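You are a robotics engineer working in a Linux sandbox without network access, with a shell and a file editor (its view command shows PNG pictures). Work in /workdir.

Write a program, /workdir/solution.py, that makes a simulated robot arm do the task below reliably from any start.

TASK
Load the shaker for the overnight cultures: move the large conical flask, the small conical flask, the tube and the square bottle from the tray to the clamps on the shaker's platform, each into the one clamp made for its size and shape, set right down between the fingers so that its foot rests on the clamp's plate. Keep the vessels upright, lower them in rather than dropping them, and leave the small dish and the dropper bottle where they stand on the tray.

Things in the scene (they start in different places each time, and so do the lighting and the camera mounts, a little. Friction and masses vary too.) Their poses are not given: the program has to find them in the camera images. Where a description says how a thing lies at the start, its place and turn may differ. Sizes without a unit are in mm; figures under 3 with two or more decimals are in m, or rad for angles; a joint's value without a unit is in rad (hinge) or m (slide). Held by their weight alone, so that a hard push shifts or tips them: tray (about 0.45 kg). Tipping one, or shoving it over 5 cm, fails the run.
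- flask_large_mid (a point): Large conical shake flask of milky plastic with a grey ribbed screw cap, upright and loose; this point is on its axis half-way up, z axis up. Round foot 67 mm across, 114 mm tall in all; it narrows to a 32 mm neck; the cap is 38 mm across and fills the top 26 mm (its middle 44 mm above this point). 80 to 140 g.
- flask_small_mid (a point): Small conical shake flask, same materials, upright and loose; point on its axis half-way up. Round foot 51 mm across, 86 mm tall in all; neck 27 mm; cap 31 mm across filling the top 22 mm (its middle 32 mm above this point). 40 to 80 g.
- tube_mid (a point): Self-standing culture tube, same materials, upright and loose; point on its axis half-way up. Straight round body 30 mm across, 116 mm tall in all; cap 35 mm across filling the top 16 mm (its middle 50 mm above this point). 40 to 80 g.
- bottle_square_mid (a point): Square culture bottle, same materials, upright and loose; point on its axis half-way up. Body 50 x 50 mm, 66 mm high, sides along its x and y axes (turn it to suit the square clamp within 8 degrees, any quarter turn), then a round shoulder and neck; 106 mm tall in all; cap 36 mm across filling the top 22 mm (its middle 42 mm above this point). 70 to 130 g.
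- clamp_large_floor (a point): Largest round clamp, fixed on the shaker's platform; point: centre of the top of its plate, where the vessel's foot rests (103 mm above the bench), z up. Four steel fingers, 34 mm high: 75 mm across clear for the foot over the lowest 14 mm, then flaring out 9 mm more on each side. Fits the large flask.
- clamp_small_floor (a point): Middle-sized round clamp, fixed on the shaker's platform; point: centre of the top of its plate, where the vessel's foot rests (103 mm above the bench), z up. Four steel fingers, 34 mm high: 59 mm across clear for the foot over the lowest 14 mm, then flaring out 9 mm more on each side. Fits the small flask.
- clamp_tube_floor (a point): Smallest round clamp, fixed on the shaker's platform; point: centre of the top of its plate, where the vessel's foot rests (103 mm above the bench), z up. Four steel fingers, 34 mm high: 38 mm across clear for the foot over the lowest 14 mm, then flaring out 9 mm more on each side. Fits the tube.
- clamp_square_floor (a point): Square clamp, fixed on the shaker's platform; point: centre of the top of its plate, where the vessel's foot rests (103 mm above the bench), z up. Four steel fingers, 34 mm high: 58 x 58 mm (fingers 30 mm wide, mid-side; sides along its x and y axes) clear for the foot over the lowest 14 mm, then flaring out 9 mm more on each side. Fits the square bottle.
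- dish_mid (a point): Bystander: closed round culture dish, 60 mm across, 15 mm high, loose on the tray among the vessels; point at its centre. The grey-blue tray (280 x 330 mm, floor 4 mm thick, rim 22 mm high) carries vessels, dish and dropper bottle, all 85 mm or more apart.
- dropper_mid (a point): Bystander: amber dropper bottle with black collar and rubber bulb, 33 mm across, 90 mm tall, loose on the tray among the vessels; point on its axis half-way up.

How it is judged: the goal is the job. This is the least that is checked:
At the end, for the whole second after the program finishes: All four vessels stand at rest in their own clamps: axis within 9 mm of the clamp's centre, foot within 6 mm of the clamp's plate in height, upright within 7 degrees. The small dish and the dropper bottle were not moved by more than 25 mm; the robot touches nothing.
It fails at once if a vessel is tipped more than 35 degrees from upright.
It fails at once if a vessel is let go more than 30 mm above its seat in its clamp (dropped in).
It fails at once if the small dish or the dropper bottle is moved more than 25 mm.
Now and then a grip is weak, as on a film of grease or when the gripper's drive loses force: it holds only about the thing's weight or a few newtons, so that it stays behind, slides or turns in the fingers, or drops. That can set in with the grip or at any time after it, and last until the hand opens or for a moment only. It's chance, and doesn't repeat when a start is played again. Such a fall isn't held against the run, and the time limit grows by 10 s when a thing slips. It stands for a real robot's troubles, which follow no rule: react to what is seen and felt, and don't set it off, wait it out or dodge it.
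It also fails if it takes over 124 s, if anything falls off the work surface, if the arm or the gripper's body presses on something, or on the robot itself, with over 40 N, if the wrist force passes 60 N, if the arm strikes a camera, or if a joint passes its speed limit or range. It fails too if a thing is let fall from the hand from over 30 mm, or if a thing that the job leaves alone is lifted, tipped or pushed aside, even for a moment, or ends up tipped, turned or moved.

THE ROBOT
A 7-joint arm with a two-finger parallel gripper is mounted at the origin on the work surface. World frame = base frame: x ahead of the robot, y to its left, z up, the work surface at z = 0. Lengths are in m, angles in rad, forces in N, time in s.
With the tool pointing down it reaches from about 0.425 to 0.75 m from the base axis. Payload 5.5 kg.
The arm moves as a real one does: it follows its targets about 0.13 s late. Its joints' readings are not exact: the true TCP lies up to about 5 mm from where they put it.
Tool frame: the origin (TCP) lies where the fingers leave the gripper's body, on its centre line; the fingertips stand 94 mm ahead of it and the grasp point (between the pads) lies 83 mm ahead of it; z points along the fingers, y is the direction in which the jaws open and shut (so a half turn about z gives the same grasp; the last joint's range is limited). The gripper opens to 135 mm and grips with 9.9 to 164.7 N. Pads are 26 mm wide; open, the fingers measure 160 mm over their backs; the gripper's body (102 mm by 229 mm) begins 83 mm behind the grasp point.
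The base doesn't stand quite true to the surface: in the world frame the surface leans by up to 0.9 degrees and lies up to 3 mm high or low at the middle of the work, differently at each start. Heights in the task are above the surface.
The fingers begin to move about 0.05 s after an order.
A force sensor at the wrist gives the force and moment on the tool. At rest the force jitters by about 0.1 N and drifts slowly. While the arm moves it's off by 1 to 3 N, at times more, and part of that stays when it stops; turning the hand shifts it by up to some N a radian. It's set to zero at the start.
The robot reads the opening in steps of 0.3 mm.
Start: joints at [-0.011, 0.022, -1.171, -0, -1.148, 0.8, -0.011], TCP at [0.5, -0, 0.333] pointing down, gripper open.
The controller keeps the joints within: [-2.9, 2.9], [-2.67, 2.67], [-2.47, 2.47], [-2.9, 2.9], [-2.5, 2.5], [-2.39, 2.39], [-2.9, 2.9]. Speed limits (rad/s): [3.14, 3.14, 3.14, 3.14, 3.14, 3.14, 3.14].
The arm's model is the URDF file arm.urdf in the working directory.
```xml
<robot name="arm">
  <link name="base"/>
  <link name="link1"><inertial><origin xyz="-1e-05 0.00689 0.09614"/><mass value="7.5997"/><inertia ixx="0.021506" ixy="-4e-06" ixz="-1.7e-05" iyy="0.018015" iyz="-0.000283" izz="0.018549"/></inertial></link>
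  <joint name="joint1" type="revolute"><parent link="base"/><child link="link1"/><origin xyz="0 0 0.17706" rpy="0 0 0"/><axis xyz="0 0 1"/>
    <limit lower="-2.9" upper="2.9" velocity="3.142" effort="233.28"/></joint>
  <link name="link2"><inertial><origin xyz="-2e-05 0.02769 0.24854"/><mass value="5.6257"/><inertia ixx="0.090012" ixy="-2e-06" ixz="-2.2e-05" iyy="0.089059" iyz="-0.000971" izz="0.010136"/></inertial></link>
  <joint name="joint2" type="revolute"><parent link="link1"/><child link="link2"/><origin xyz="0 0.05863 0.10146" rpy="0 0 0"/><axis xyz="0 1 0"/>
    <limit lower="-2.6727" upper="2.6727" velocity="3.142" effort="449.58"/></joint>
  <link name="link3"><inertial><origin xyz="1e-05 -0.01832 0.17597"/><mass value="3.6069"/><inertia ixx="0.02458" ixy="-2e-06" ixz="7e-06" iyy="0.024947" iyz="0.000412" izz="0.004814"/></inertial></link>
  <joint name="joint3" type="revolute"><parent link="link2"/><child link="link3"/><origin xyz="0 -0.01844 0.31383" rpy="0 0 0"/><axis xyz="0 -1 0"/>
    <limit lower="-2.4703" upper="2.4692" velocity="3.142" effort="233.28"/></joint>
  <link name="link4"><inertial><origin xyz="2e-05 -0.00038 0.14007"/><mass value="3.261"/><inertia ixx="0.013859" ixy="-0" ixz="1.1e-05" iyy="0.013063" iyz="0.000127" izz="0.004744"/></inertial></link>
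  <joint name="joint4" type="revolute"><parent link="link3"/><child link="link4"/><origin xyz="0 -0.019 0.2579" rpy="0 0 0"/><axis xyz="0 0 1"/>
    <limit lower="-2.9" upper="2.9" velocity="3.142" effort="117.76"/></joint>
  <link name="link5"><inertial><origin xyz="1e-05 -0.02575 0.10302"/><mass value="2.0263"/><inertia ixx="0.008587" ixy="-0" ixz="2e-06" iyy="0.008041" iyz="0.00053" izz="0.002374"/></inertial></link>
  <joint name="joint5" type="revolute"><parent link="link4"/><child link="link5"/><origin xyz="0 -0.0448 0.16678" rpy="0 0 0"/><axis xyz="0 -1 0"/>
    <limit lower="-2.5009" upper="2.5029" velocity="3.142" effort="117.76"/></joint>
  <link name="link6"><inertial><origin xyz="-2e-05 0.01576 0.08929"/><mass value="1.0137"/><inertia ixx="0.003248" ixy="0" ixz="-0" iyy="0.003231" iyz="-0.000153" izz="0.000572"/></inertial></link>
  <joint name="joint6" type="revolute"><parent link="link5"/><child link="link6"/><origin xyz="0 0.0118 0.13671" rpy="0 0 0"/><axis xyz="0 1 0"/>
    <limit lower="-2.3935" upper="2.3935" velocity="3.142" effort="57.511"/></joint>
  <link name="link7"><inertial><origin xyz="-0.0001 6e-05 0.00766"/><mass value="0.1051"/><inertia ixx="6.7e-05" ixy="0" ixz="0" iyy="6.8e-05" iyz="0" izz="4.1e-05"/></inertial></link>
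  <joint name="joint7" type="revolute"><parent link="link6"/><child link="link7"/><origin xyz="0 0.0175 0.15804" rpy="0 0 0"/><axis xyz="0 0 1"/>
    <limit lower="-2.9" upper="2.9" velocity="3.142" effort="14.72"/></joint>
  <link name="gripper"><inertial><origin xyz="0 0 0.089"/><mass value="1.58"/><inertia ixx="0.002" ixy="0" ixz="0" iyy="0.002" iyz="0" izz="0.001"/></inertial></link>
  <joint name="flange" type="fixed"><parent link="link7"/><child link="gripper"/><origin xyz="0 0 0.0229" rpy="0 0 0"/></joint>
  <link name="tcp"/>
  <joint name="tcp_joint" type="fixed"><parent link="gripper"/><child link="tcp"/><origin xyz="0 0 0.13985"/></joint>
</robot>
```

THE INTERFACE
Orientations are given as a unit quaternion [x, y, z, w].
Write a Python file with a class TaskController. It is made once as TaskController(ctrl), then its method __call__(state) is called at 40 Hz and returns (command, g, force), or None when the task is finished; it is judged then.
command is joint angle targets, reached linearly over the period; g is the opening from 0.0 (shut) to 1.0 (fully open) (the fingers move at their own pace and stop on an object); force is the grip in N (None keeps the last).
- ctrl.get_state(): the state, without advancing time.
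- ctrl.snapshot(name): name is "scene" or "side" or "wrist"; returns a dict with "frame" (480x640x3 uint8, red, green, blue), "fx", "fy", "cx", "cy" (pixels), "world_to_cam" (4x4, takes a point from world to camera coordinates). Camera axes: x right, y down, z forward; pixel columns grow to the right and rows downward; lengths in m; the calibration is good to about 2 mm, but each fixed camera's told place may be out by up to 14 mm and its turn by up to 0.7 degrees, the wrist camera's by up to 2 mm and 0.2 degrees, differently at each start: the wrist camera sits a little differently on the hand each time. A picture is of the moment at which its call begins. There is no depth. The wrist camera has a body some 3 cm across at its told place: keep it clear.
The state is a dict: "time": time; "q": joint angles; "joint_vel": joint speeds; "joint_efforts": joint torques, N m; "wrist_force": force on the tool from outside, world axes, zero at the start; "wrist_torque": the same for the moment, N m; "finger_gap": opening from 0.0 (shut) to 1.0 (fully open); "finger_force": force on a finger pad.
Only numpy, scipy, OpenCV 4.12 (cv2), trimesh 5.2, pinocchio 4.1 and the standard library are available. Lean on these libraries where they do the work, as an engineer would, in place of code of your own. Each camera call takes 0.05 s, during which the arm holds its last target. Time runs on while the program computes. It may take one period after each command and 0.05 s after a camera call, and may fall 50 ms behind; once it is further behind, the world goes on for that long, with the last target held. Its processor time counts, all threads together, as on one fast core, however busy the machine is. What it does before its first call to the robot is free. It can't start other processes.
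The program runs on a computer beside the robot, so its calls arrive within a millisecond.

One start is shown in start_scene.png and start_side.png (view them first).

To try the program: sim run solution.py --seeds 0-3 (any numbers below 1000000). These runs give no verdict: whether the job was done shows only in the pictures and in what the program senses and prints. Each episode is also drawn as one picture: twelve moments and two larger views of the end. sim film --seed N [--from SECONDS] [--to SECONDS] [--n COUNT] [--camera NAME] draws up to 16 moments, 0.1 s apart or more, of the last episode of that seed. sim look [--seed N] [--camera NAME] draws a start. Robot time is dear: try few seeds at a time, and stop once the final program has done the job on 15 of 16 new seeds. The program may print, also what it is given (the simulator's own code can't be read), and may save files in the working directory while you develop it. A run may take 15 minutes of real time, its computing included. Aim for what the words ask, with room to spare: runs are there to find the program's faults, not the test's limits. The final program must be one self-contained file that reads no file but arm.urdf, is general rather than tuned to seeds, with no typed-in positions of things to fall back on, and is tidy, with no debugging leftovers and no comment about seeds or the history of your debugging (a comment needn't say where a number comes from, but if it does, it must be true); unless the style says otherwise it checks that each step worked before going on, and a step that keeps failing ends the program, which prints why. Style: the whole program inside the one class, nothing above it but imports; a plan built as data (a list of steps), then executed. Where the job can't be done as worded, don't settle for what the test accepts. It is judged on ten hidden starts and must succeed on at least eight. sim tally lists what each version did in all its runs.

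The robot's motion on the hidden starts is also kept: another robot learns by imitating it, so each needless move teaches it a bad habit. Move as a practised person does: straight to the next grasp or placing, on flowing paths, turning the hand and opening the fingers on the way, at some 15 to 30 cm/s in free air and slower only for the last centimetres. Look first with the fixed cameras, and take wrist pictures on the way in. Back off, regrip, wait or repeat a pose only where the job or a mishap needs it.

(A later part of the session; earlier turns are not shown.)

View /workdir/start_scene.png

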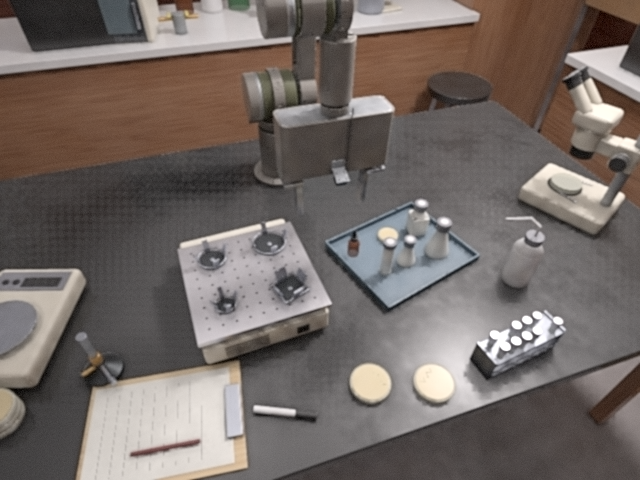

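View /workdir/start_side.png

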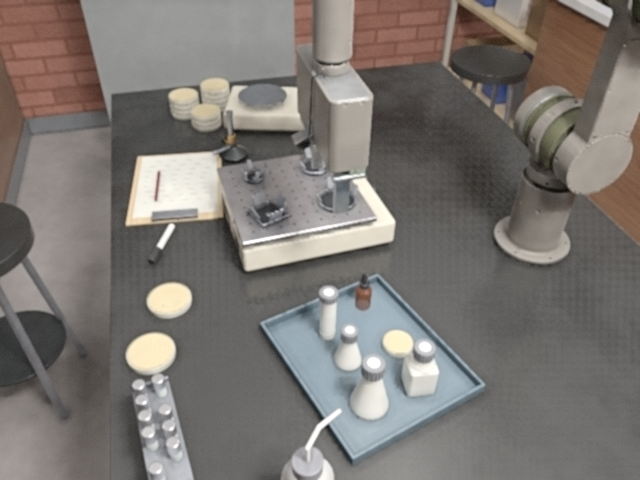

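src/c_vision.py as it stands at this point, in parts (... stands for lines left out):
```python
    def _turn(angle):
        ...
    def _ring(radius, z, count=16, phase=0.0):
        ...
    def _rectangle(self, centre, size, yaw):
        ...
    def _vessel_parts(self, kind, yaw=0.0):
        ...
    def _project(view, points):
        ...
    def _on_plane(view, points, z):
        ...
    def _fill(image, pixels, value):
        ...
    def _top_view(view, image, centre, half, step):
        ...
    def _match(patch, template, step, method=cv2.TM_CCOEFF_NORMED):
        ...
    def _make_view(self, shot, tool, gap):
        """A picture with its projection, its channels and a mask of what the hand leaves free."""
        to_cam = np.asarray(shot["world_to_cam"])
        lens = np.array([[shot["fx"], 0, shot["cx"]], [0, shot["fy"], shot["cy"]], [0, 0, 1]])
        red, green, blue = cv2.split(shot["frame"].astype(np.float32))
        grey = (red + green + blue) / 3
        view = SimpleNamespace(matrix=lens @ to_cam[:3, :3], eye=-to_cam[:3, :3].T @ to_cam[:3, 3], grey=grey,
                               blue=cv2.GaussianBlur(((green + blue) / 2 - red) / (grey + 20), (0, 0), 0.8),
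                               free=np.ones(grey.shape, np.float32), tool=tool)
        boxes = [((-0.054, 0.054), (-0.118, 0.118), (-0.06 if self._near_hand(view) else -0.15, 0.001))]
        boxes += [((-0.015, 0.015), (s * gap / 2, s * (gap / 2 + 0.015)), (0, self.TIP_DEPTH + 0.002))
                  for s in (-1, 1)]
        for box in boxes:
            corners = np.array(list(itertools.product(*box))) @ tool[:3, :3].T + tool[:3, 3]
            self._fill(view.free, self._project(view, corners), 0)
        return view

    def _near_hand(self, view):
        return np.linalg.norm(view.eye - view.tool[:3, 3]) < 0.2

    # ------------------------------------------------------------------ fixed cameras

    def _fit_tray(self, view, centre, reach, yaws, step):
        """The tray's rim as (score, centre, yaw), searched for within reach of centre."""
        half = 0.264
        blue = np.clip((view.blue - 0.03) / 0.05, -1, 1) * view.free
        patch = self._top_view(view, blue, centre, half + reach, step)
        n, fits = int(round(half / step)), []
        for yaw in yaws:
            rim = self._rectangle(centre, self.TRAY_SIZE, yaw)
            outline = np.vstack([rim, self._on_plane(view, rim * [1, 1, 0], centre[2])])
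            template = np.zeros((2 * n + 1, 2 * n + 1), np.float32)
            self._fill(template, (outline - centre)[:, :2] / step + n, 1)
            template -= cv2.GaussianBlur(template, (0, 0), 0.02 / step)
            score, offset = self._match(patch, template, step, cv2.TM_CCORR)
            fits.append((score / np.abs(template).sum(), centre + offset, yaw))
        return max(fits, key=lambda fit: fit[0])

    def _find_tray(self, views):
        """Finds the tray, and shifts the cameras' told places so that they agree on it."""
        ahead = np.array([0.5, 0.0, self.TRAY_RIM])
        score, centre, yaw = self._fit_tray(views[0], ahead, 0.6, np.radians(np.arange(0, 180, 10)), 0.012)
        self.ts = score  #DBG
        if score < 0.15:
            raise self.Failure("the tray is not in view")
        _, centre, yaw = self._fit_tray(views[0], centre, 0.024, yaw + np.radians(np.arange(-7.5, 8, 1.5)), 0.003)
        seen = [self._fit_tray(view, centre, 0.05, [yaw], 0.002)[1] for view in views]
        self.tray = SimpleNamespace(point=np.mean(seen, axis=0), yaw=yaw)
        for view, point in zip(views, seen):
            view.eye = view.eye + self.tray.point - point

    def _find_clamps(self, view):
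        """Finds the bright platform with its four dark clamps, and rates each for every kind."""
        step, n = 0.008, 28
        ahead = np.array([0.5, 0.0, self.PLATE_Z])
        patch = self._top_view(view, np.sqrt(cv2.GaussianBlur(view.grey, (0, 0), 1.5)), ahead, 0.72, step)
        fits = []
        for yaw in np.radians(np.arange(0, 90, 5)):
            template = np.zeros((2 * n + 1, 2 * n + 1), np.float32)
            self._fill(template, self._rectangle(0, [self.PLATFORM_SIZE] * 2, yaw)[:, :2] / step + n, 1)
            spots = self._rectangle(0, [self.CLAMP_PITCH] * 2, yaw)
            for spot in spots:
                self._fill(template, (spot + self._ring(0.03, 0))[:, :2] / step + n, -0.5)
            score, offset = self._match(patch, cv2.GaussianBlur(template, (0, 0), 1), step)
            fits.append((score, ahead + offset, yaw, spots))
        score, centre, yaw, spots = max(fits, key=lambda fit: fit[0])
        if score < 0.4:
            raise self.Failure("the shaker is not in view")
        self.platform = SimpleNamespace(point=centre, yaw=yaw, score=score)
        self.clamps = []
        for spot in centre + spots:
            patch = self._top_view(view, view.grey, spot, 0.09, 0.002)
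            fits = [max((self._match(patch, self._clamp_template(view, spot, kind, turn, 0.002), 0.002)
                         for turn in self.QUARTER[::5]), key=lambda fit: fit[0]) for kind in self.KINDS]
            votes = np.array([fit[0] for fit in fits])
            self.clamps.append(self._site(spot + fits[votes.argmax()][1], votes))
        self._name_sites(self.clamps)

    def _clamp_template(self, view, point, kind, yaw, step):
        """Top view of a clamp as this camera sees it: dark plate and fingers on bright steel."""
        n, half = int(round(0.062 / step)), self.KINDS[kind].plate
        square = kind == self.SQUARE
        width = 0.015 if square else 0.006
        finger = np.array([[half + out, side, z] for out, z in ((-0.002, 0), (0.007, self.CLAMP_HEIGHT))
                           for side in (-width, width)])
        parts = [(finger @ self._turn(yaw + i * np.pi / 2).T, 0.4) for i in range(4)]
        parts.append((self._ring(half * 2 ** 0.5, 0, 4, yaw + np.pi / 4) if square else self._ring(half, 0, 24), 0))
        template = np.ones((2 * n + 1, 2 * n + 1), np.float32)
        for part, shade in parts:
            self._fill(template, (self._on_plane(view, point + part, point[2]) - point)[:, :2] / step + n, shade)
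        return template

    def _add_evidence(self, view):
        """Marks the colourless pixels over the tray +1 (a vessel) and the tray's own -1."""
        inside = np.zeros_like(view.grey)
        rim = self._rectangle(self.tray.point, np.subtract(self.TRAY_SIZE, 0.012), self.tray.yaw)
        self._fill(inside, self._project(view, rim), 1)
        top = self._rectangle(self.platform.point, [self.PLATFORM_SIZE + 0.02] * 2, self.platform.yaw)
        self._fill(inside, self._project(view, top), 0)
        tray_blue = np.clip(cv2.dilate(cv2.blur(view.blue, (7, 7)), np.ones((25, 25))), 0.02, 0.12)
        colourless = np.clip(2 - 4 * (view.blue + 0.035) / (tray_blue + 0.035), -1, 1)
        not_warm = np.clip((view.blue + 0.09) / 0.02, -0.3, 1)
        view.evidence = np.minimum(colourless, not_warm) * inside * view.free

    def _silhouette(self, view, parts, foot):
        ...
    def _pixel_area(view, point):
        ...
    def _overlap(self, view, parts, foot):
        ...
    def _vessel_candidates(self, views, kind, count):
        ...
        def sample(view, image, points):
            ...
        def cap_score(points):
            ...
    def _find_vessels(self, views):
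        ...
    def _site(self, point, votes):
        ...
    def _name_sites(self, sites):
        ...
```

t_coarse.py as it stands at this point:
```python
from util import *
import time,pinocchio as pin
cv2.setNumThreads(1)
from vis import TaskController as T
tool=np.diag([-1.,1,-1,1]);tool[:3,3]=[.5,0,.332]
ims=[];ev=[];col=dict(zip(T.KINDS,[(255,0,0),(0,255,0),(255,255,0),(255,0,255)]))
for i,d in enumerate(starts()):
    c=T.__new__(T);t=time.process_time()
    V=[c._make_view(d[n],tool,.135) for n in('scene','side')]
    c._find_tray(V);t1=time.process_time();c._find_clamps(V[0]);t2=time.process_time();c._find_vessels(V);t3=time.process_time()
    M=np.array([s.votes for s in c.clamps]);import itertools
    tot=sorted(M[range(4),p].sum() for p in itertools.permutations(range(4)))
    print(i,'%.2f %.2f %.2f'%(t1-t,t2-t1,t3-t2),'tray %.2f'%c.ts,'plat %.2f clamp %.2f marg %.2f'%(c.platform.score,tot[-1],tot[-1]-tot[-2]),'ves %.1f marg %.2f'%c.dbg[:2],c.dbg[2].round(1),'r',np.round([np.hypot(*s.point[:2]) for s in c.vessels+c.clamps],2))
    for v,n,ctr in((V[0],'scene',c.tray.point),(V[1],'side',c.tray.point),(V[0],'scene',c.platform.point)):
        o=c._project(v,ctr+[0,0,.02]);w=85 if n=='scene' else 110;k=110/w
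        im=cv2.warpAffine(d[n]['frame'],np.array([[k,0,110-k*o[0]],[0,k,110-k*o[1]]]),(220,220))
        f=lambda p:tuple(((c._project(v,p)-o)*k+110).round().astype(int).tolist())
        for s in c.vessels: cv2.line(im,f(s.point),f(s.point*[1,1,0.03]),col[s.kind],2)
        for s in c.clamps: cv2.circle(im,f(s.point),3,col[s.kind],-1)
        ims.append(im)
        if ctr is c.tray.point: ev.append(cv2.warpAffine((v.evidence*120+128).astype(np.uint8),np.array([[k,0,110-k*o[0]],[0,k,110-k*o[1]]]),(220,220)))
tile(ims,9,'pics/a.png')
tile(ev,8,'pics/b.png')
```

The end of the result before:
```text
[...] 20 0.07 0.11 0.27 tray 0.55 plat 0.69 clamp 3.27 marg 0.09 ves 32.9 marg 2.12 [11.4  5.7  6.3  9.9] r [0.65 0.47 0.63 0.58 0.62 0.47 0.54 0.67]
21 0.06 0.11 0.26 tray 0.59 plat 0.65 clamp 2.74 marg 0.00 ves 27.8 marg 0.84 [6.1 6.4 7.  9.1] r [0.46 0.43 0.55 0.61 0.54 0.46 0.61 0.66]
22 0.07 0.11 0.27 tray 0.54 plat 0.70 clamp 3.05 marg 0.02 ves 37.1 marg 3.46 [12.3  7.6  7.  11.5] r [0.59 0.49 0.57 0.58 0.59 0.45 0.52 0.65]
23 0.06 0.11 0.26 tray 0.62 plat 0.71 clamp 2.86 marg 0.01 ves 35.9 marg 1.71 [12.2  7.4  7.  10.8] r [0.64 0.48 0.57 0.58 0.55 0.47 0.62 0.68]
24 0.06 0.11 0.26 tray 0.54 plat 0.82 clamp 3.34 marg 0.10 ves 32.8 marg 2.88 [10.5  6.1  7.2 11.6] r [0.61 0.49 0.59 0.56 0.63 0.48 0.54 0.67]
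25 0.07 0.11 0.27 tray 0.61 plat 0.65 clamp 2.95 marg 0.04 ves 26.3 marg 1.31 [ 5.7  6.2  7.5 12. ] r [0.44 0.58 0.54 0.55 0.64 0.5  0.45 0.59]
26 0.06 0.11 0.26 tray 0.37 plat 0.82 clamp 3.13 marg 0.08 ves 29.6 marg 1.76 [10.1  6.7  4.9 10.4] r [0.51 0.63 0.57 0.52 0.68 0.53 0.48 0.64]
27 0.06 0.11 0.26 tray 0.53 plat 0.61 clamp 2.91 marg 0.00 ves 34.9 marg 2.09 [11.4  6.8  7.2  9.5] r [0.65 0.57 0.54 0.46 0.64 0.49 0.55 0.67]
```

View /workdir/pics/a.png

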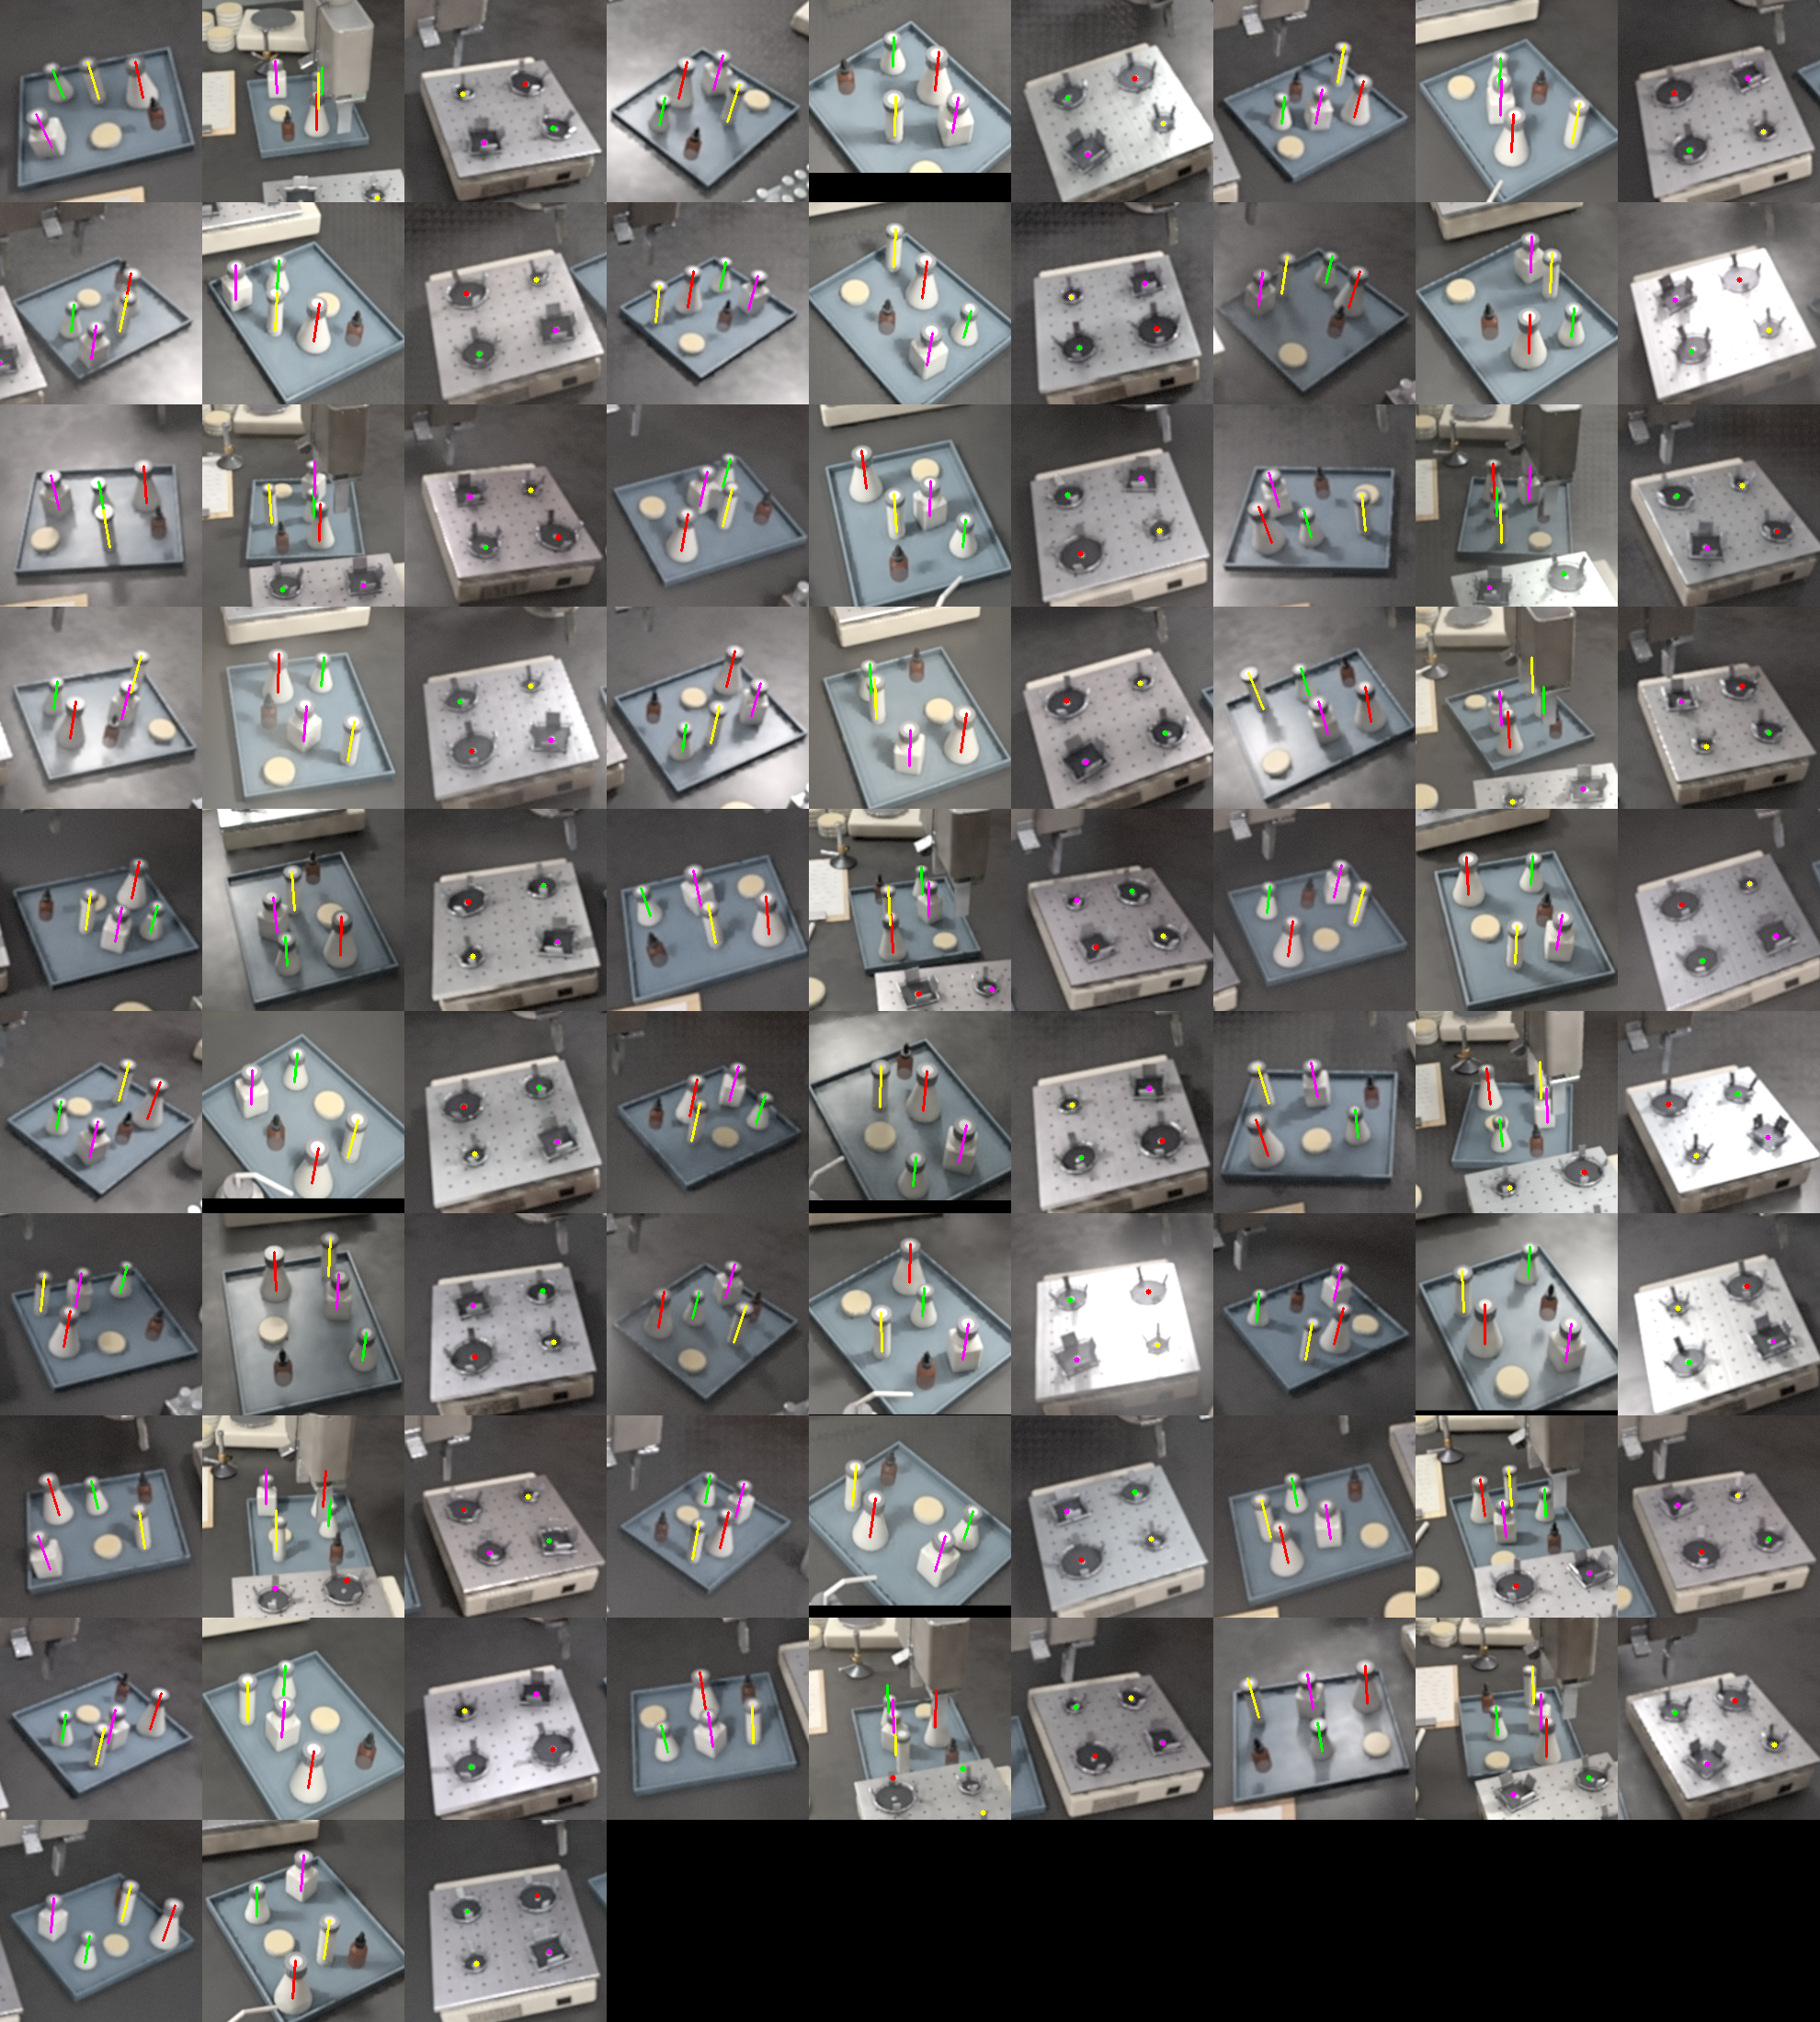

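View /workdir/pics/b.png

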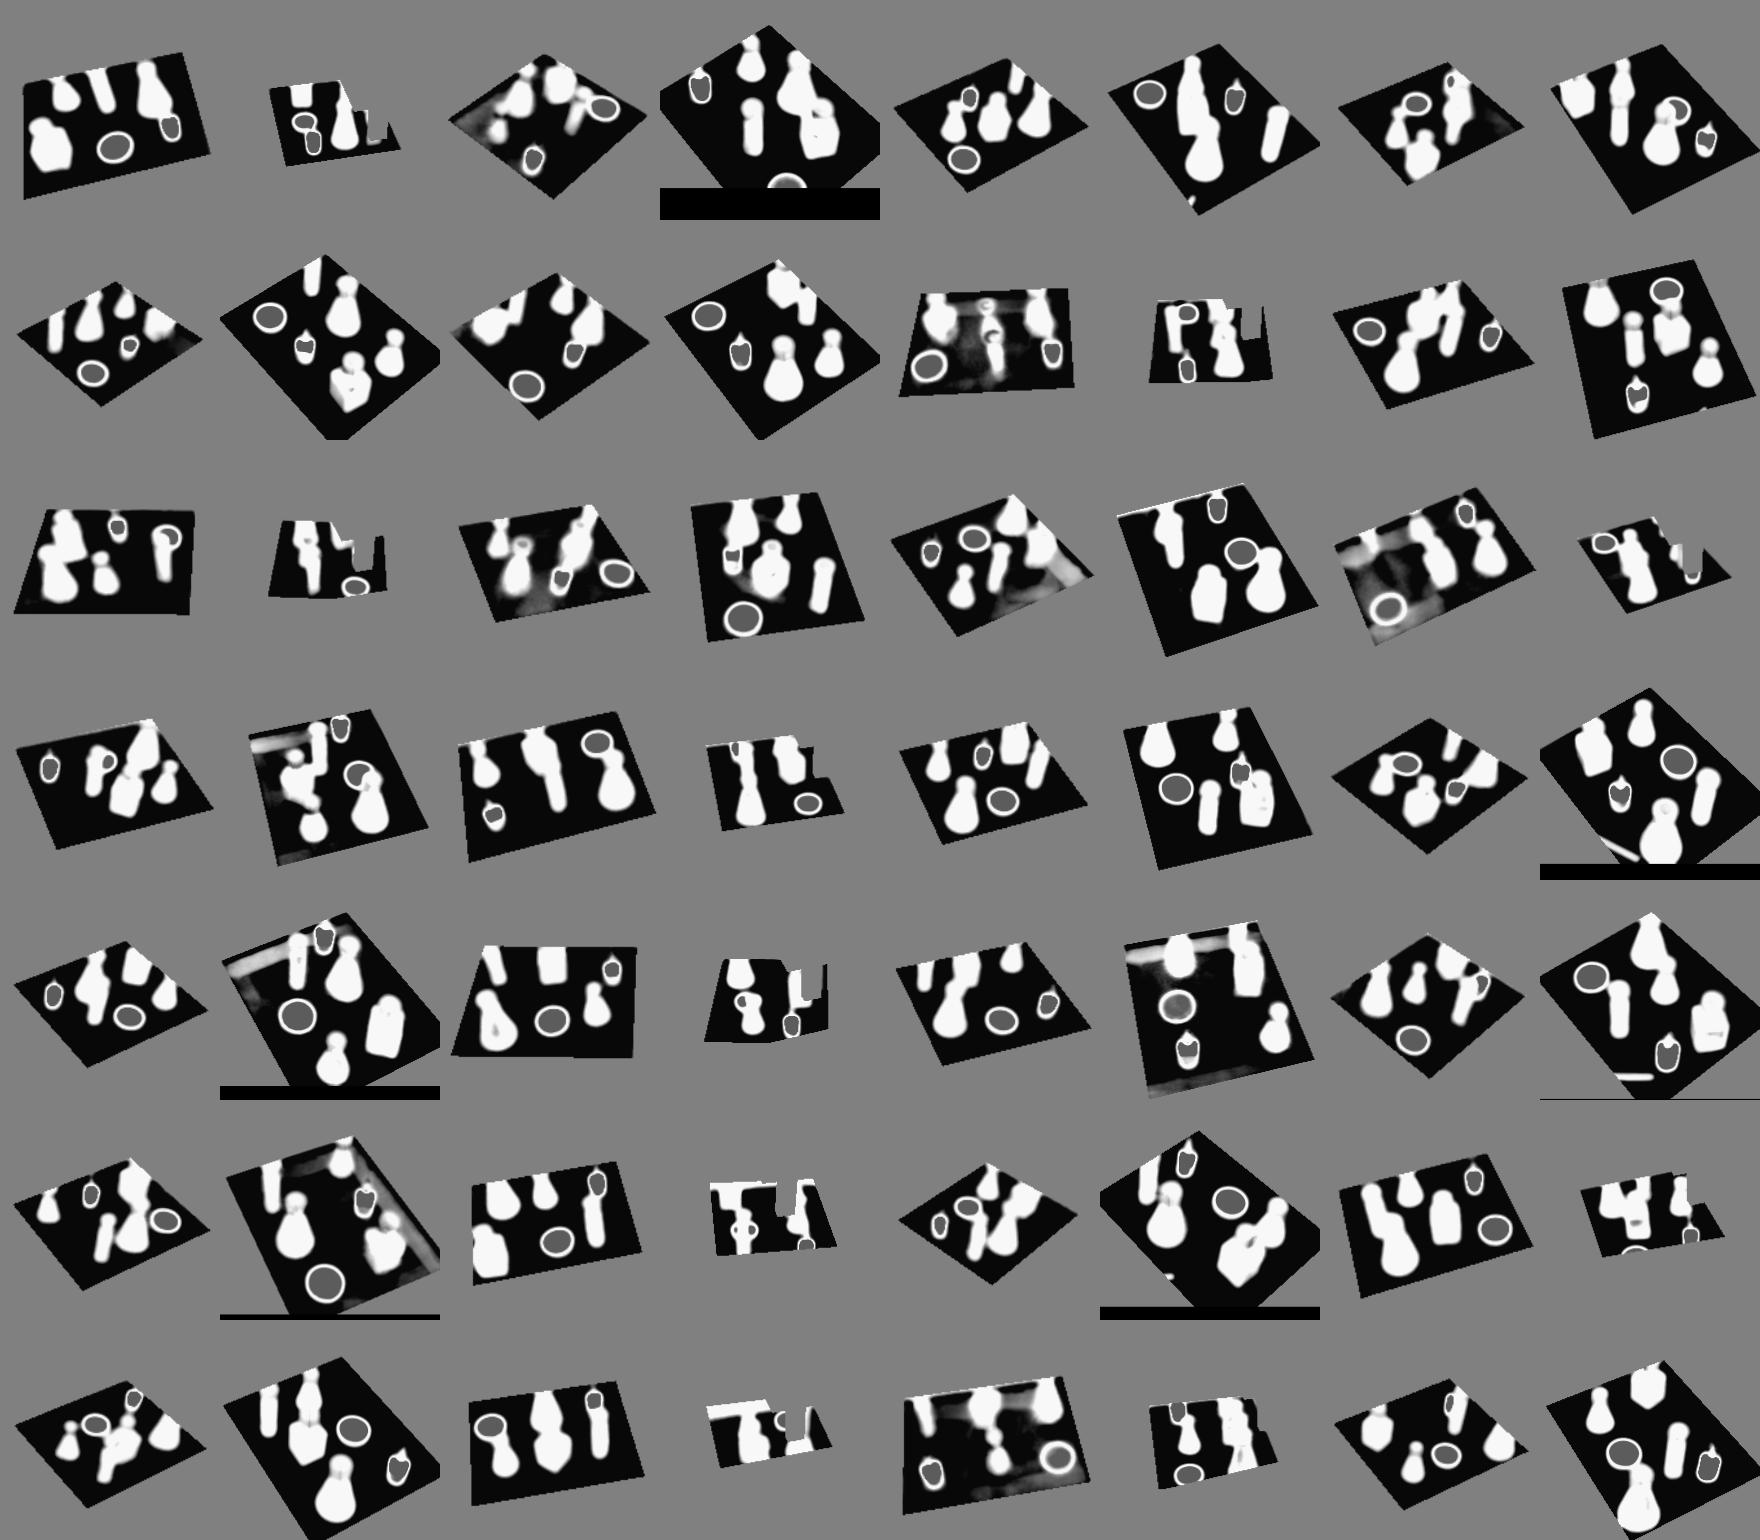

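```bash
cd /workdir; python3 - <<'E'
s=open('src/c_vision.py').read()
a=s.index("    def _find_clamps");b=s.index("    def _clamp_template")
old=s[a:b]
plat=old[:old.index("        self.clamps = []")].replace("_find_clamps","_find_platform").replace(", and rates each for every kind","").replace("""            spots = self._rectangle(0, [self.CLAMP_PITCH] * 2, yaw)
            for spot in spots:""","""            for spot in self._rectangle(0, [self.CLAMP_PITCH] * 2, yaw):""").replace(", yaw, spots",", yaw")
plat+='''
    def _off_platform(self, view):
        """Mask of the pixels that neither the hand nor the shaker's platform covers."""
        mask = view.free.copy()
        top = self._rectangle(self.platform.point, [self.PLATFORM_SIZE + 0.05] * 2, self.platform.yaw)
        self._fill(mask, self._project(view, top), 0)
        return mask

'''
new='''    def _find_clamps(self, views):
        """Places each clamp, and rates it for every kind in the views that show it."""
        self.clamps, step = [], 0.002
        for spot in self._rectangle(self.platform.point, [self.CLAMP_PITCH] * 2, self.platform.yaw):
            points, votes = [], np.zeros(4)
            for view in views:
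                if points and self._top_view(view, view.free, spot, 0.07, 0.01).min() < 1:
                    continue
                patch = self._top_view(view, view.grey, spot, 0.096, step)
                fits = [max((self._match(patch, self._clamp_template(view, spot, kind, turn, step), step)
                             for turn in self.QUARTER[::5]), key=lambda fit: fit[0]) for kind in self.KINDS]
                votes += [fit[0] for fit in fits]
                points.append(spot + max(fits, key=lambda fit: fit[0])[1])
            self.clamps.append(self._site(np.mean(points, axis=0), votes))
        self._name_sites(self.clamps)

'''
s=s[:a]+new+s[b:]
s=s.replace("    def _fit_tray",plat+"    def _fit_tray")
s=s.replace("/ 0.05, -1, 1) * view.free","/ 0.05, -1, 1) * self._off_platform(view)")
s=s.replace("""            view.eye = view.eye + self.tray.point - point
""","""            view.eye = view.eye + self.tray.point - point
        self.platform.point += self.tray.point - seen[0]
""")
s=s.replace("""        top = self._rectangle(self.platform.point, [self.PLATFORM_SIZE + 0.02] * 2, self.platform.yaw)
        self._fill(inside, self._project(view, top), 0)
""","").replace("* inside * view.free","* inside * self._off_platform(view)")
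open('src/c_vision.py','w').write(s)
s=open('t_coarse.py').read()
s=s.replace("c._find_tray(V)","c._find_platform(V[0]);c._find_tray(V)").replace("_find_clamps(V[0])","_find_clamps(V)")
s=s.replace("    for v,n,ctr in","""    k0=[s.kind[:2] for s in c.vessels+c.clamps];p0=[s.point.copy() for s in c.vessels+c.clamps];c.held=None;t=time.process_time()
    v0=[s.votes.copy() for s in c.vessels+c.clamps]
    c._study(c._make_view(d['wrist'],tool,.135))
    print('    wrist %.3f'%(time.process_time()-t),k0[4:],'' if k0==[s.kind[:2] for s in c.vessels+c.clamps] else 'CHANGED')
    for s,p,v in zip(c.vessels+c.clamps,p0,v0):
        if s.sights: print('       ',s.kind[:2],((s.point-p)*1e3).round(0),'r %.2f'%(s.sights[0].radius*1e3),(s.votes-v).round(2),'yaw %.1f'%np.degrees(c._best_turn(s)) if s.kind==c.SQUARE else '')
    for v,n,ctr in""").replace(",c.dbg[2].round(1),'r',np.round([np.hypot(*s.point[:2]) for s in c.vessels+c.clamps],2)","")
open('t_coarse.py','w').write(s)
E
cat > src/d_wrist.py <<'E'

    # ------------------------------------------------------------------ wrist camera

    def _find_disc(self, view, guess, radius, surround, reach):
        """A bright level disc on a darker surround near guess, as a sight; None if there is none.

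        The sight holds the disc's centre and radius as they appear on the level of guess.
        """
        u, v = self._project(view, guess)
        if not (0 <= u < 640 and 0 <= v < 480):
            return None
        step = radius / 6
        n = int(surround / step)
        distance = step * np.hypot(*np.mgrid[-n:n + 1, -n:n + 1])
        inner, outer = distance < 0.9 * radius, (distance > 1.1 * radius) & (distance < surround)
        patch = np.log(self._top_view(view, view.grey, guess, reach + surround, step) + 10)
        means, spreads = [], []
        for region in (inner, outer):
            kernel = (region / region.sum()).astype(np.float32)
            means.append(cv2.matchTemplate(patch, kernel, cv2.TM_CCORR))
            spreads.append(np.sqrt(np.abs(cv2.matchTemplate(patch ** 2, kernel, cv2.TM_CCORR) - means[-1] ** 2)))
        scores = (means[0] - means[1]) / (spreads[0] + spreads[1] + 0.1)
        centre = guess + np.append((np.array(cv2.minMaxLoc(scores)[3]) - (len(scores) - 1) / 2) * step, 0)

        spokes, size = self._ring(1.0, 0, 36), radius
        for span in (0.4, 0.25):
            radii = size * np.linspace(1 - span, 1 + span, 33)
            pixels = self._project(view, centre + spokes[:, None] * radii[:, None]).astype(np.float32)
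            light = cv2.remap(view.grey, pixels, None, cv2.INTER_CUBIC)
            fall = -ndimage.gaussian_filter1d(light, 2, axis=1, order=1, mode="nearest")
            edge = spokes[:, :2] * radii[fall.argmax(1), None]
            shown = cv2.remap(view.free, pixels, None, cv2.INTER_NEAREST).min(1) > 0
            good = shown = shown & (light[:, 0] > 1.06 * light[:, -1])
            for tolerance in (0.2, 0.12, 0.08):
                if good.sum() < 26:
                    return None
                fit = np.linalg.lstsq(np.column_stack([2 * edge[good], np.ones(good.sum())]),
                                      (edge[good] ** 2).sum(1), rcond=None)[0]
                size = np.sqrt(fit[2] + fit[:2] @ fit[:2])
                good = shown & (np.abs(np.linalg.norm(edge - fit[:2], axis=1) - size) < tolerance * radius)
            centre = centre + np.append(fit[:2], 0)
        if good.sum() < 26 or not 0.72 < size / radius < 1.4:
            return None
        return SimpleNamespace(eye=view.eye, centre=centre, radius=size)

    @staticmethod
    def _by_size(sight, radius):
        """Where a disc of this radius must be to look as it does."""
        return sight.eye + (sight.centre - sight.eye) * radius / sight.radius

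    def _triangulate(self, sights, radius, height):
        """Least-squares place of a disc from its sights and expected height; near sights count most."""
        weight = np.diag([0, 0, 0.004 ** -2])
        total = weight @ [0, 0, height]
        for sight in sights:
            point = self._by_size(sight, radius)
            distance = np.linalg.norm(point - sight.eye)
            along = np.outer(point - sight.eye, point - sight.eye) / distance ** 2
            w = (np.eye(3) - along) / (0.015 * distance ** 2) ** 2 + along / (0.001 * distance ** 2 / radius) ** 2
            weight, total = weight + w, total + w @ point
        return np.linalg.solve(weight, total)

    def _best_turn(self, site):
        """Turn of a square thing, between the samples, within a quarter turn."""
        i = site.turns.argmax()
        before, peak, after = site.turns.take([i - 1, i, i + 1], mode="wrap")
        return self.QUARTER[i] + self.QUARTER[1] * (after - before) / (4 * peak - 2 * before - 2 * after + 1e-9)

    def _study_vessel(self, view, site):
        cap = self.KINDS[site.kind].cap
        sight = self._find_disc(view, site.point, self.DISC_SHARE * cap, 0.95 * cap, 0.015 if site.sights else 0.035)
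        if sight is None:
            return
        site.sights.append(sight)
        if view.evidence is None:
            self._add_evidence(view)
        for i, (kind, k) in enumerate(self.KINDS.items()):
            top = self._triangulate(site.sights, self.DISC_SHARE * k.cap, site.floor + k.height)
            turns = self.QUARTER if kind == site.kind == self.SQUARE else [0.4]
            overlaps = [self._overlap(view, self._vessel_parts(kind, turn), top - [0, 0, k.height]) for turn in turns]
            site.votes[i] += max(overlaps)
            site.turns += overlaps

    def _study_clamp(self, view, site):
        sight = self._find_disc(view, site.point, self.SCREW_RADIUS, 0.012, 0.010 if site.sights else 0.032)
        if sight is None:
            return
        site.sights.append(sight)
        step = 0.001
        patch = self._top_view(view, view.grey, sight.centre, 0.062, step)
        shown = cv2.erode(self._top_view(view, view.free, sight.centre, 0.062, step), np.ones((5, 5))) > 0.99
        if shown.mean() < 0.6:
            return
        smooth = cv2.GaussianBlur(patch, (0, 0), 1)
        slope = cv2.Scharr(smooth, -1, 1, 0) + 1j * cv2.Scharr(smooth, -1, 0, 1)
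        slope = slope[shown & (np.abs(np.hypot(*np.mgrid[-62:63, -62:63]) - 38) < 16)]
        bins = np.round(np.angle(slope) / self.QUARTER[1]).astype(int) % len(self.QUARTER)
        edges = np.bincount(bins, np.abs(slope) ** 2, len(self.QUARTER))
        site.turns += ndimage.gaussian_filter1d(edges / edges.sum(), 1, mode="wrap")
        patch, shown = smooth[::2, ::2], shown[::2, ::2]
        for i, kind in enumerate(self.KINDS):
            template = self._clamp_template(view, sight.centre, kind, self._best_turn(site), 2 * step)
            site.votes[i] += np.corrcoef(patch[shown], template[shown])[0, 1]
        site.votes[list(self.KINDS).index(self.SQUARE)] += 0.5 * abs(edges @ np.exp(4j * self.QUARTER)) / edges.sum()

    def _study(self, view):
        """Refines, from one wrist picture, the waiting vessels and the empty clamps."""
        for site in self.vessels:
            if site.loaded or (self.held and site is self.held.site):
                foot = site.point - [0, 0, self.KINDS[site.kind].height]
                for turn in (0, np.pi / 4):
                    for part in self._vessel_parts(site.kind, turn):
                        self._fill(view.free, self._project(view, foot + part * [1.1, 1.1, 1]), 0)
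        waiting = [s for s in self.vessels if not (s.loaded or self.held)]
        empty = [s for s in self.clamps if not s.loaded]
        for site in waiting:
            self._study_vessel(view, site)
        for site in empty:
            self._study_clamp(view, site)
        self._name_sites(self.vessels)
        self._name_sites(self.clamps)
        self._relocate(self.tray, waiting, lambda s: (self.DISC_SHARE * self.KINDS[s.kind].cap,
                                                      s.floor + self.KINDS[s.kind].height))
        self._relocate(self.platform, empty, lambda s: (self.SCREW_RADIUS, self.PLATE_Z))

    def _relocate(self, carrier, sites, disc):
        """Moves the sighted sites to where their sights put them, and the rest along with them."""
        shifts = []
        for site in sites:
            if site.sights:
                point = self._triangulate(site.sights, *disc(site))
                shifts.append((point - site.point) * [1, 1, 0])
                site.point = point
        if shifts:
            for other in [carrier] + [site for site in sites if not site.sights]:
                other.point = other.point + np.mean(shifts, axis=0)
E
sed -i 's/np.float32), tool=tool)/np.float32), evidence=None, tool=tool)/; s/^\( *\)loaded=False)/\1floor=self.TRAY_FLOOR, loaded=False)/' src/c_vision.py
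cat src/a_head.py src/c_vision.py src/d_wrist.py > vis.py; OMP_NUM_THREADS=1 python3 t_coarse.py
```

```text
0 0.13 0.22 0.32 tray 0.56 plat 0.81 clamp 5.97 marg 0.07 ves 27.9 marg 1.73
    wrist 0.032 ['la', 'tu', 'sq', 'sm'] 
        la [ -6. -20.  -2.] r 10.62 [5.22 3.4  3.37 4.09] 
        tu [ -1. -15.  -1.] r 4.98 [0.45 0.56 0.62 0.49] 
1 0.10 0.17 0.23 tray 0.52 plat 0.67 clamp 4.30 marg 0.14 ves 30.3 marg 2.55
    wrist 0.013 ['tu', 'la', 'sm', 'sq'] 
        la [-5. -0. -0.] r 5.11 [0.75 0.56 0.38 0.81] 
2 0.06 0.10 0.24 tray 0.53 plat 0.71 clamp 4.44 marg 0.01 ves 36.0 marg 2.44
    wrist 0.024 ['tu', 'sq', 'la', 'sm'] 
        sm [-6. -8. -2.] r 8.64 [-1.03  1.    0.54 -0.72] 
        sq [-4. -3. -2.] r 9.97 [0.75 1.39 0.93 1.86] yaw 72.2
        sq [-10.  -2.  -0.] r 5.02 [0.78 0.68 0.46 1.05] yaw 16.9
3 0.07 0.11 0.21 tray 0.42 plat 0.81 clamp 4.79 marg 0.08 ves 35.3 marg 2.38
    wrist 0.019 ['sq', 'tu', 'la', 'sm'] 
        la [16. -9. -2.] r 10.86 [3.53 2.14 1.89 1.86] 
        sm [ 14. -11.  -1.] r 8.89 [-0.5   1.41  0.62 -0.09] 
        tu [ 8.  3. -0.] r 5.28 [0.56 0.68 0.75 0.65] 
4 0.07 0.13 0.24 tray 0.57 plat 0.82 clamp 4.75 marg 0.08 ves 29.9 marg 2.87
    wrist 0.018 ['la', 'sq', 'tu', 'sm'] 
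        la [ 2.  0. -2.] r 10.62 [1.28 0.94 0.93 0.3 ] 
        tu [ 2. -1. -3.] r 9.77 [-1.37  0.34  0.92 -1.23] 
        sq [-4.  2. -0.] r 5.11 [0.77 0.72 0.53 1.11] yaw 4.7
5 0.07 0.12 0.21 tray 0.44 plat 0.82 clamp 4.58 marg 0.12 ves 32.8 marg 2.50
    wrist 0.020 ['tu', 'la', 'sq', 'sm'] 
        sm [ 7. -7. -1.] r 8.88 [-1.12  1.64  0.63 -1.56] 
        tu [10. -2. -2.] r 9.85 [-0.73  1.23  1.6  -0.82] 
        la [-1. -1.  0.] r 5.32 [0.8  0.61 0.41 0.86] 
6 0.07 0.17 0.30 tray 0.36 plat 0.70 clamp 6.36 marg 0.13 ves 29.3 marg 1.48
    wrist 0.029 ['tu', 'sq', 'sm', 'la'] 
        la [12. -8. -2.] r 10.83 [2.26 1.26 0.96 1.5 ] 
        sm [17. -5. -1.] r 8.94 [-0.92  1.9   0.82 -0.4 ] 
        sq [ 10. -11.  -0.] r 5.14 [0.79 0.71 0.49 1.05] yaw 85.7
7 0.10 0.18 0.31 tray 0.66 plat 0.69 clamp 4.75 marg 0.11 ves 34.7 marg 2.65
    wrist 0.017 ['sq', 'sm', 'la', 'tu'] 
        sq [13. -5. -0.] r 5.19 [0.78 0.71 0.49 1.1 ] yaw 67.4
8 0.10 0.23 0.31 tray 0.52 plat 0.82 clamp 6.07 marg 0.14 ves 28.8 marg 1.03
    wrist 0.025 ['sm', 'tu', 'la', 'sq'] 
        sm [ 0. 17. -1.] r 8.81 [-0.37  1.95  1.1   0.16] 
        tu [-10.   6.   0.] r 5.38 [0. 0. 0. 0.] 
        la [-5.  9.  0.] r 5.36 [0.85 0.68 0.46 0.94] 
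9 0.10 0.17 0.31 tray 0.31 plat 0.75 clamp 4.52 marg 0.13 ves 33.9 marg 2.44
    wrist 0.025 ['sq', 'tu', 'sm', 'la'] 
        sm [  2. -21.  -1.] r 8.73 [-0.59  1.4   0.75 -0.16] 
        tu [  1. -15.  -0.] r 5.07 [0.53 0.66 0.73 0.62] 
10 0.10 0.17 0.22 tray 0.41 plat 0.75 clamp 4.63 marg 0.04 ves 33.5 marg 1.99
    wrist 0.013 ['sm', 'tu', 'la', 'sq'] 
        tu [  6. -12.  -0.] r 5.17 [0.52 0.62 0.68 0.62] 
11 0.06 0.14 0.26 tray 0.46 plat 0.78 clamp 6.01 marg 0.15 ves 26.5 marg 1.47
    wrist 0.030 ['la', 'sq', 'tu', 'sm'] 
        sq [-2. 12. -1.] r 10.20 [1.54 1.74 1.5  2.69] yaw 13.0
        la [-4. -1. -0.] r 5.12 [0. 0. 0. 0.] 
        sq [-7.  3. -0.] r 5.27 [0.78 0.72 0.51 1.06] yaw 77.6
12 0.07 0.12 0.22 tray 0.54 plat 0.76 clamp 4.75 marg 0.08 ves 35.6 marg 2.20
    wrist 0.013 ['sm', 'la', 'tu', 'sq'] 
        sm [ -4. -10.  -0.] r 5.08 [0.65 0.65 0.46 0.67] 
13 0.07 0.16 0.22 tray 0.56 plat 0.66 clamp 5.80 marg 0.07 ves 34.3 marg 2.48
    wrist 0.021 ['la', 'tu', 'sq', 'sm'] 
        sq [ -2. -13.  -2.] r 9.91 [0.94 1.74 1.29 1.94] yaw 20.7
        tu [  6. -15.  -0.] r 5.22 [0.42 0.53 0.58 0.51] 
14 0.07 0.11 0.22 tray 0.61 plat 0.66 clamp 4.45 marg 0.08 ves 36.6 marg 2.06
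    wrist 0.018 ['sq', 'tu', 'la', 'sm'] 
        sm [-3. -6. -2.] r 8.64 [-1.19  0.79  0.13 -0.85] 
        tu [-1. -7. -0.] r 5.18 [0.48 0.54 0.5  0.53] 
15 0.07 0.12 0.23 tray 0.61 plat 0.78 clamp 4.15 marg 0.03 ves 35.0 marg 2.82
    wrist 0.017 ['sq', 'sm', 'la', 'tu'] 
        sm [ 7.  1. -1.] r 8.65 [-2.52  0.32 -0.33 -2.7 ] 
        sm [ 4.  0. -0.] r 5.14 [0.73 0.79 0.57 0.8 ] 
16 0.07 0.12 0.23 tray 0.60 plat 0.75 clamp 4.85 marg 0.13 ves 33.5 marg 1.70
    wrist 0.010 ['la', 'sq', 'tu', 'sm'] 
        sq [-11.  -8.  -0.] r 5.03 [0.72 0.61 0.4  0.93] yaw 73.7
17 0.07 0.16 0.22 tray 0.62 plat 0.82 clamp 6.53 marg 0.26 ves 28.3 marg 1.40
    wrist 0.026 ['sq', 'sm', 'la', 'tu'] 
        sq [ 7.  2. -2.] r 10.05 [1.68 1.76 1.36 2.96] yaw 80.0
        sm [ 4.  7. -0.] r 5.05 [0. 0. 0. 0.] 
        la [ 3.  3. -0.] r 5.14 [0.72 0.54 0.38 0.73] 
18 0.07 0.12 0.26 tray 0.60 plat 0.81 clamp 4.95 marg 0.16 ves 30.4 marg 0.89
    wrist 0.025 ['sm', 'sq', 'la', 'tu'] 
        tu [ 4. -9. -2.] r 9.77 [-0.8   0.99  1.46 -0.58] 
        sq [ 2. -2. -2.] r 10.22 [1.05 1.55 1.16 2.33] yaw 71.3
        sm [ 3. -8. -1.] r 4.83 [0.69 0.69 0.48 0.75] 
19 0.08 0.14 0.24 tray 0.44 plat 0.82 clamp 4.38 marg 0.13 ves 35.1 marg 2.30
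    wrist 0.019 ['la', 'sm', 'sq', 'tu'] 
        sm [ -3. -10.  -1.] r 8.86 [0.27 2.99 1.79 0.03] 
        la [ -8. -11.  -0.] r 5.23 [0.82 0.6  0.39 0.87] 
20 0.08 0.13 0.25 tray 0.55 plat 0.69 clamp 4.66 marg 0.10 ves 32.9 marg 2.12
    wrist 0.018 ['sq', 'la', 'tu', 'sm'] 
        sm [-9. -1. -1.] r 8.76 [-0.69  1.54  0.84 -0.52] 
        la [ -4. -10.   0.] r 5.30 [0.81 0.63 0.42 0.78] 
21 0.08 0.17 0.23 tray 0.59 plat 0.66 clamp 5.93 marg 0.07 ves 30.5 marg 0.83
    wrist 0.020 ['tu', 'la', 'sm', 'sq'] CHANGED
        sm [ 7. -8. -1.] r 8.79 [0.42 2.19 1.63 0.23] 
        sq [13. -5. -0.] r 5.05 [0.65 0.47 0.32 0.72] yaw 38.6
22 0.08 0.13 0.25 tray 0.54 plat 0.70 clamp 4.42 marg 0.03 ves 37.1 marg 3.46
    wrist 0.012 ['tu', 'sm', 'sq', 'la'] CHANGED
        sq [15. -2. -0.] r 5.24 [0.74 0.78 0.55 0.86] yaw 52.5
23 0.08 0.18 0.24 tray 0.61 plat 0.71 clamp 6.16 marg 0.18 ves 35.9 marg 1.71
    wrist 0.021 ['tu', 'sq', 'la', 'sm'] 
        sm [ 5. -2. -1.] r 8.88 [-0.31  2.27  1.33  0.09] 
        sq [ 8. -4. -0.] r 5.11 [0.76 0.69 0.46 1.05] yaw 11.9
24 0.08 0.13 0.24 tray 0.54 plat 0.82 clamp 4.58 marg 0.09 ves 32.8 marg 2.88
    wrist 0.025 ['la', 'sq', 'tu', 'sm'] 
        sm [-6. -3. -2.] r 8.63 [-2.16  0.11 -0.23 -1.98] 
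        sq [-2.  5. -2.] r 9.84 [-1.13  0.47  0.28  0.06] yaw 86.1
        sq [-12.  -3.  -0.] r 5.23 [0.82 0.76 0.54 1.09] yaw 73.8
25 0.08 0.18 0.24 tray 0.53 plat 0.65 clamp 6.00 marg 0.09 ves 31.1 marg 2.71
    wrist 0.028 ['sq', 'sm', 'tu', 'la'] 
        la [  6. -10.  -2.] r 10.72 [2.98 1.63 1.55 2.07] 
        sm [ 11. -10.  -1.] r 8.69 [-0.49  1.96  1.25 -0.25] 
        sm [ 7. -8. -0.] r 4.95 [0.81 0.81 0.57 0.89] 
        tu [  6. -12.  -0.] r 5.14 [0.54 0.68 0.72 0.61] 
26 0.07 0.18 0.24 tray 0.37 plat 0.82 clamp 6.32 marg 0.16 ves 29.1 marg 1.68
    wrist 0.030 ['tu', 'la', 'sm', 'sq'] 
        la [-3. -8. -2.] r 10.72 [3.77 2.24 2.03 2.85] 
        sq [  0. -12.  -2.] r 10.18 [2.73 2.9  2.68 4.14] yaw 59.6
        la [ -8. -11.  -0.] r 5.24 [0.81 0.72 0.48 0.81] 
        sm [-6. -9. -0.] r 5.14 [0.8  0.86 0.6  0.84] 
27 0.08 0.13 0.25 tray 0.52 plat 0.61 clamp 3.89 marg 0.01 ves 34.9 marg 2.09
    wrist 0.024 ['sq', 'la', 'sm', 'tu'] CHANGED
        sq [ 1. -6. -2.] r 10.12 [0.48 1.16 0.61 1.35] yaw 33.1
        sq [ 4. -9.  0.] r 5.32 [0.72 0.57 0.38 0.81] yaw 50.7
```

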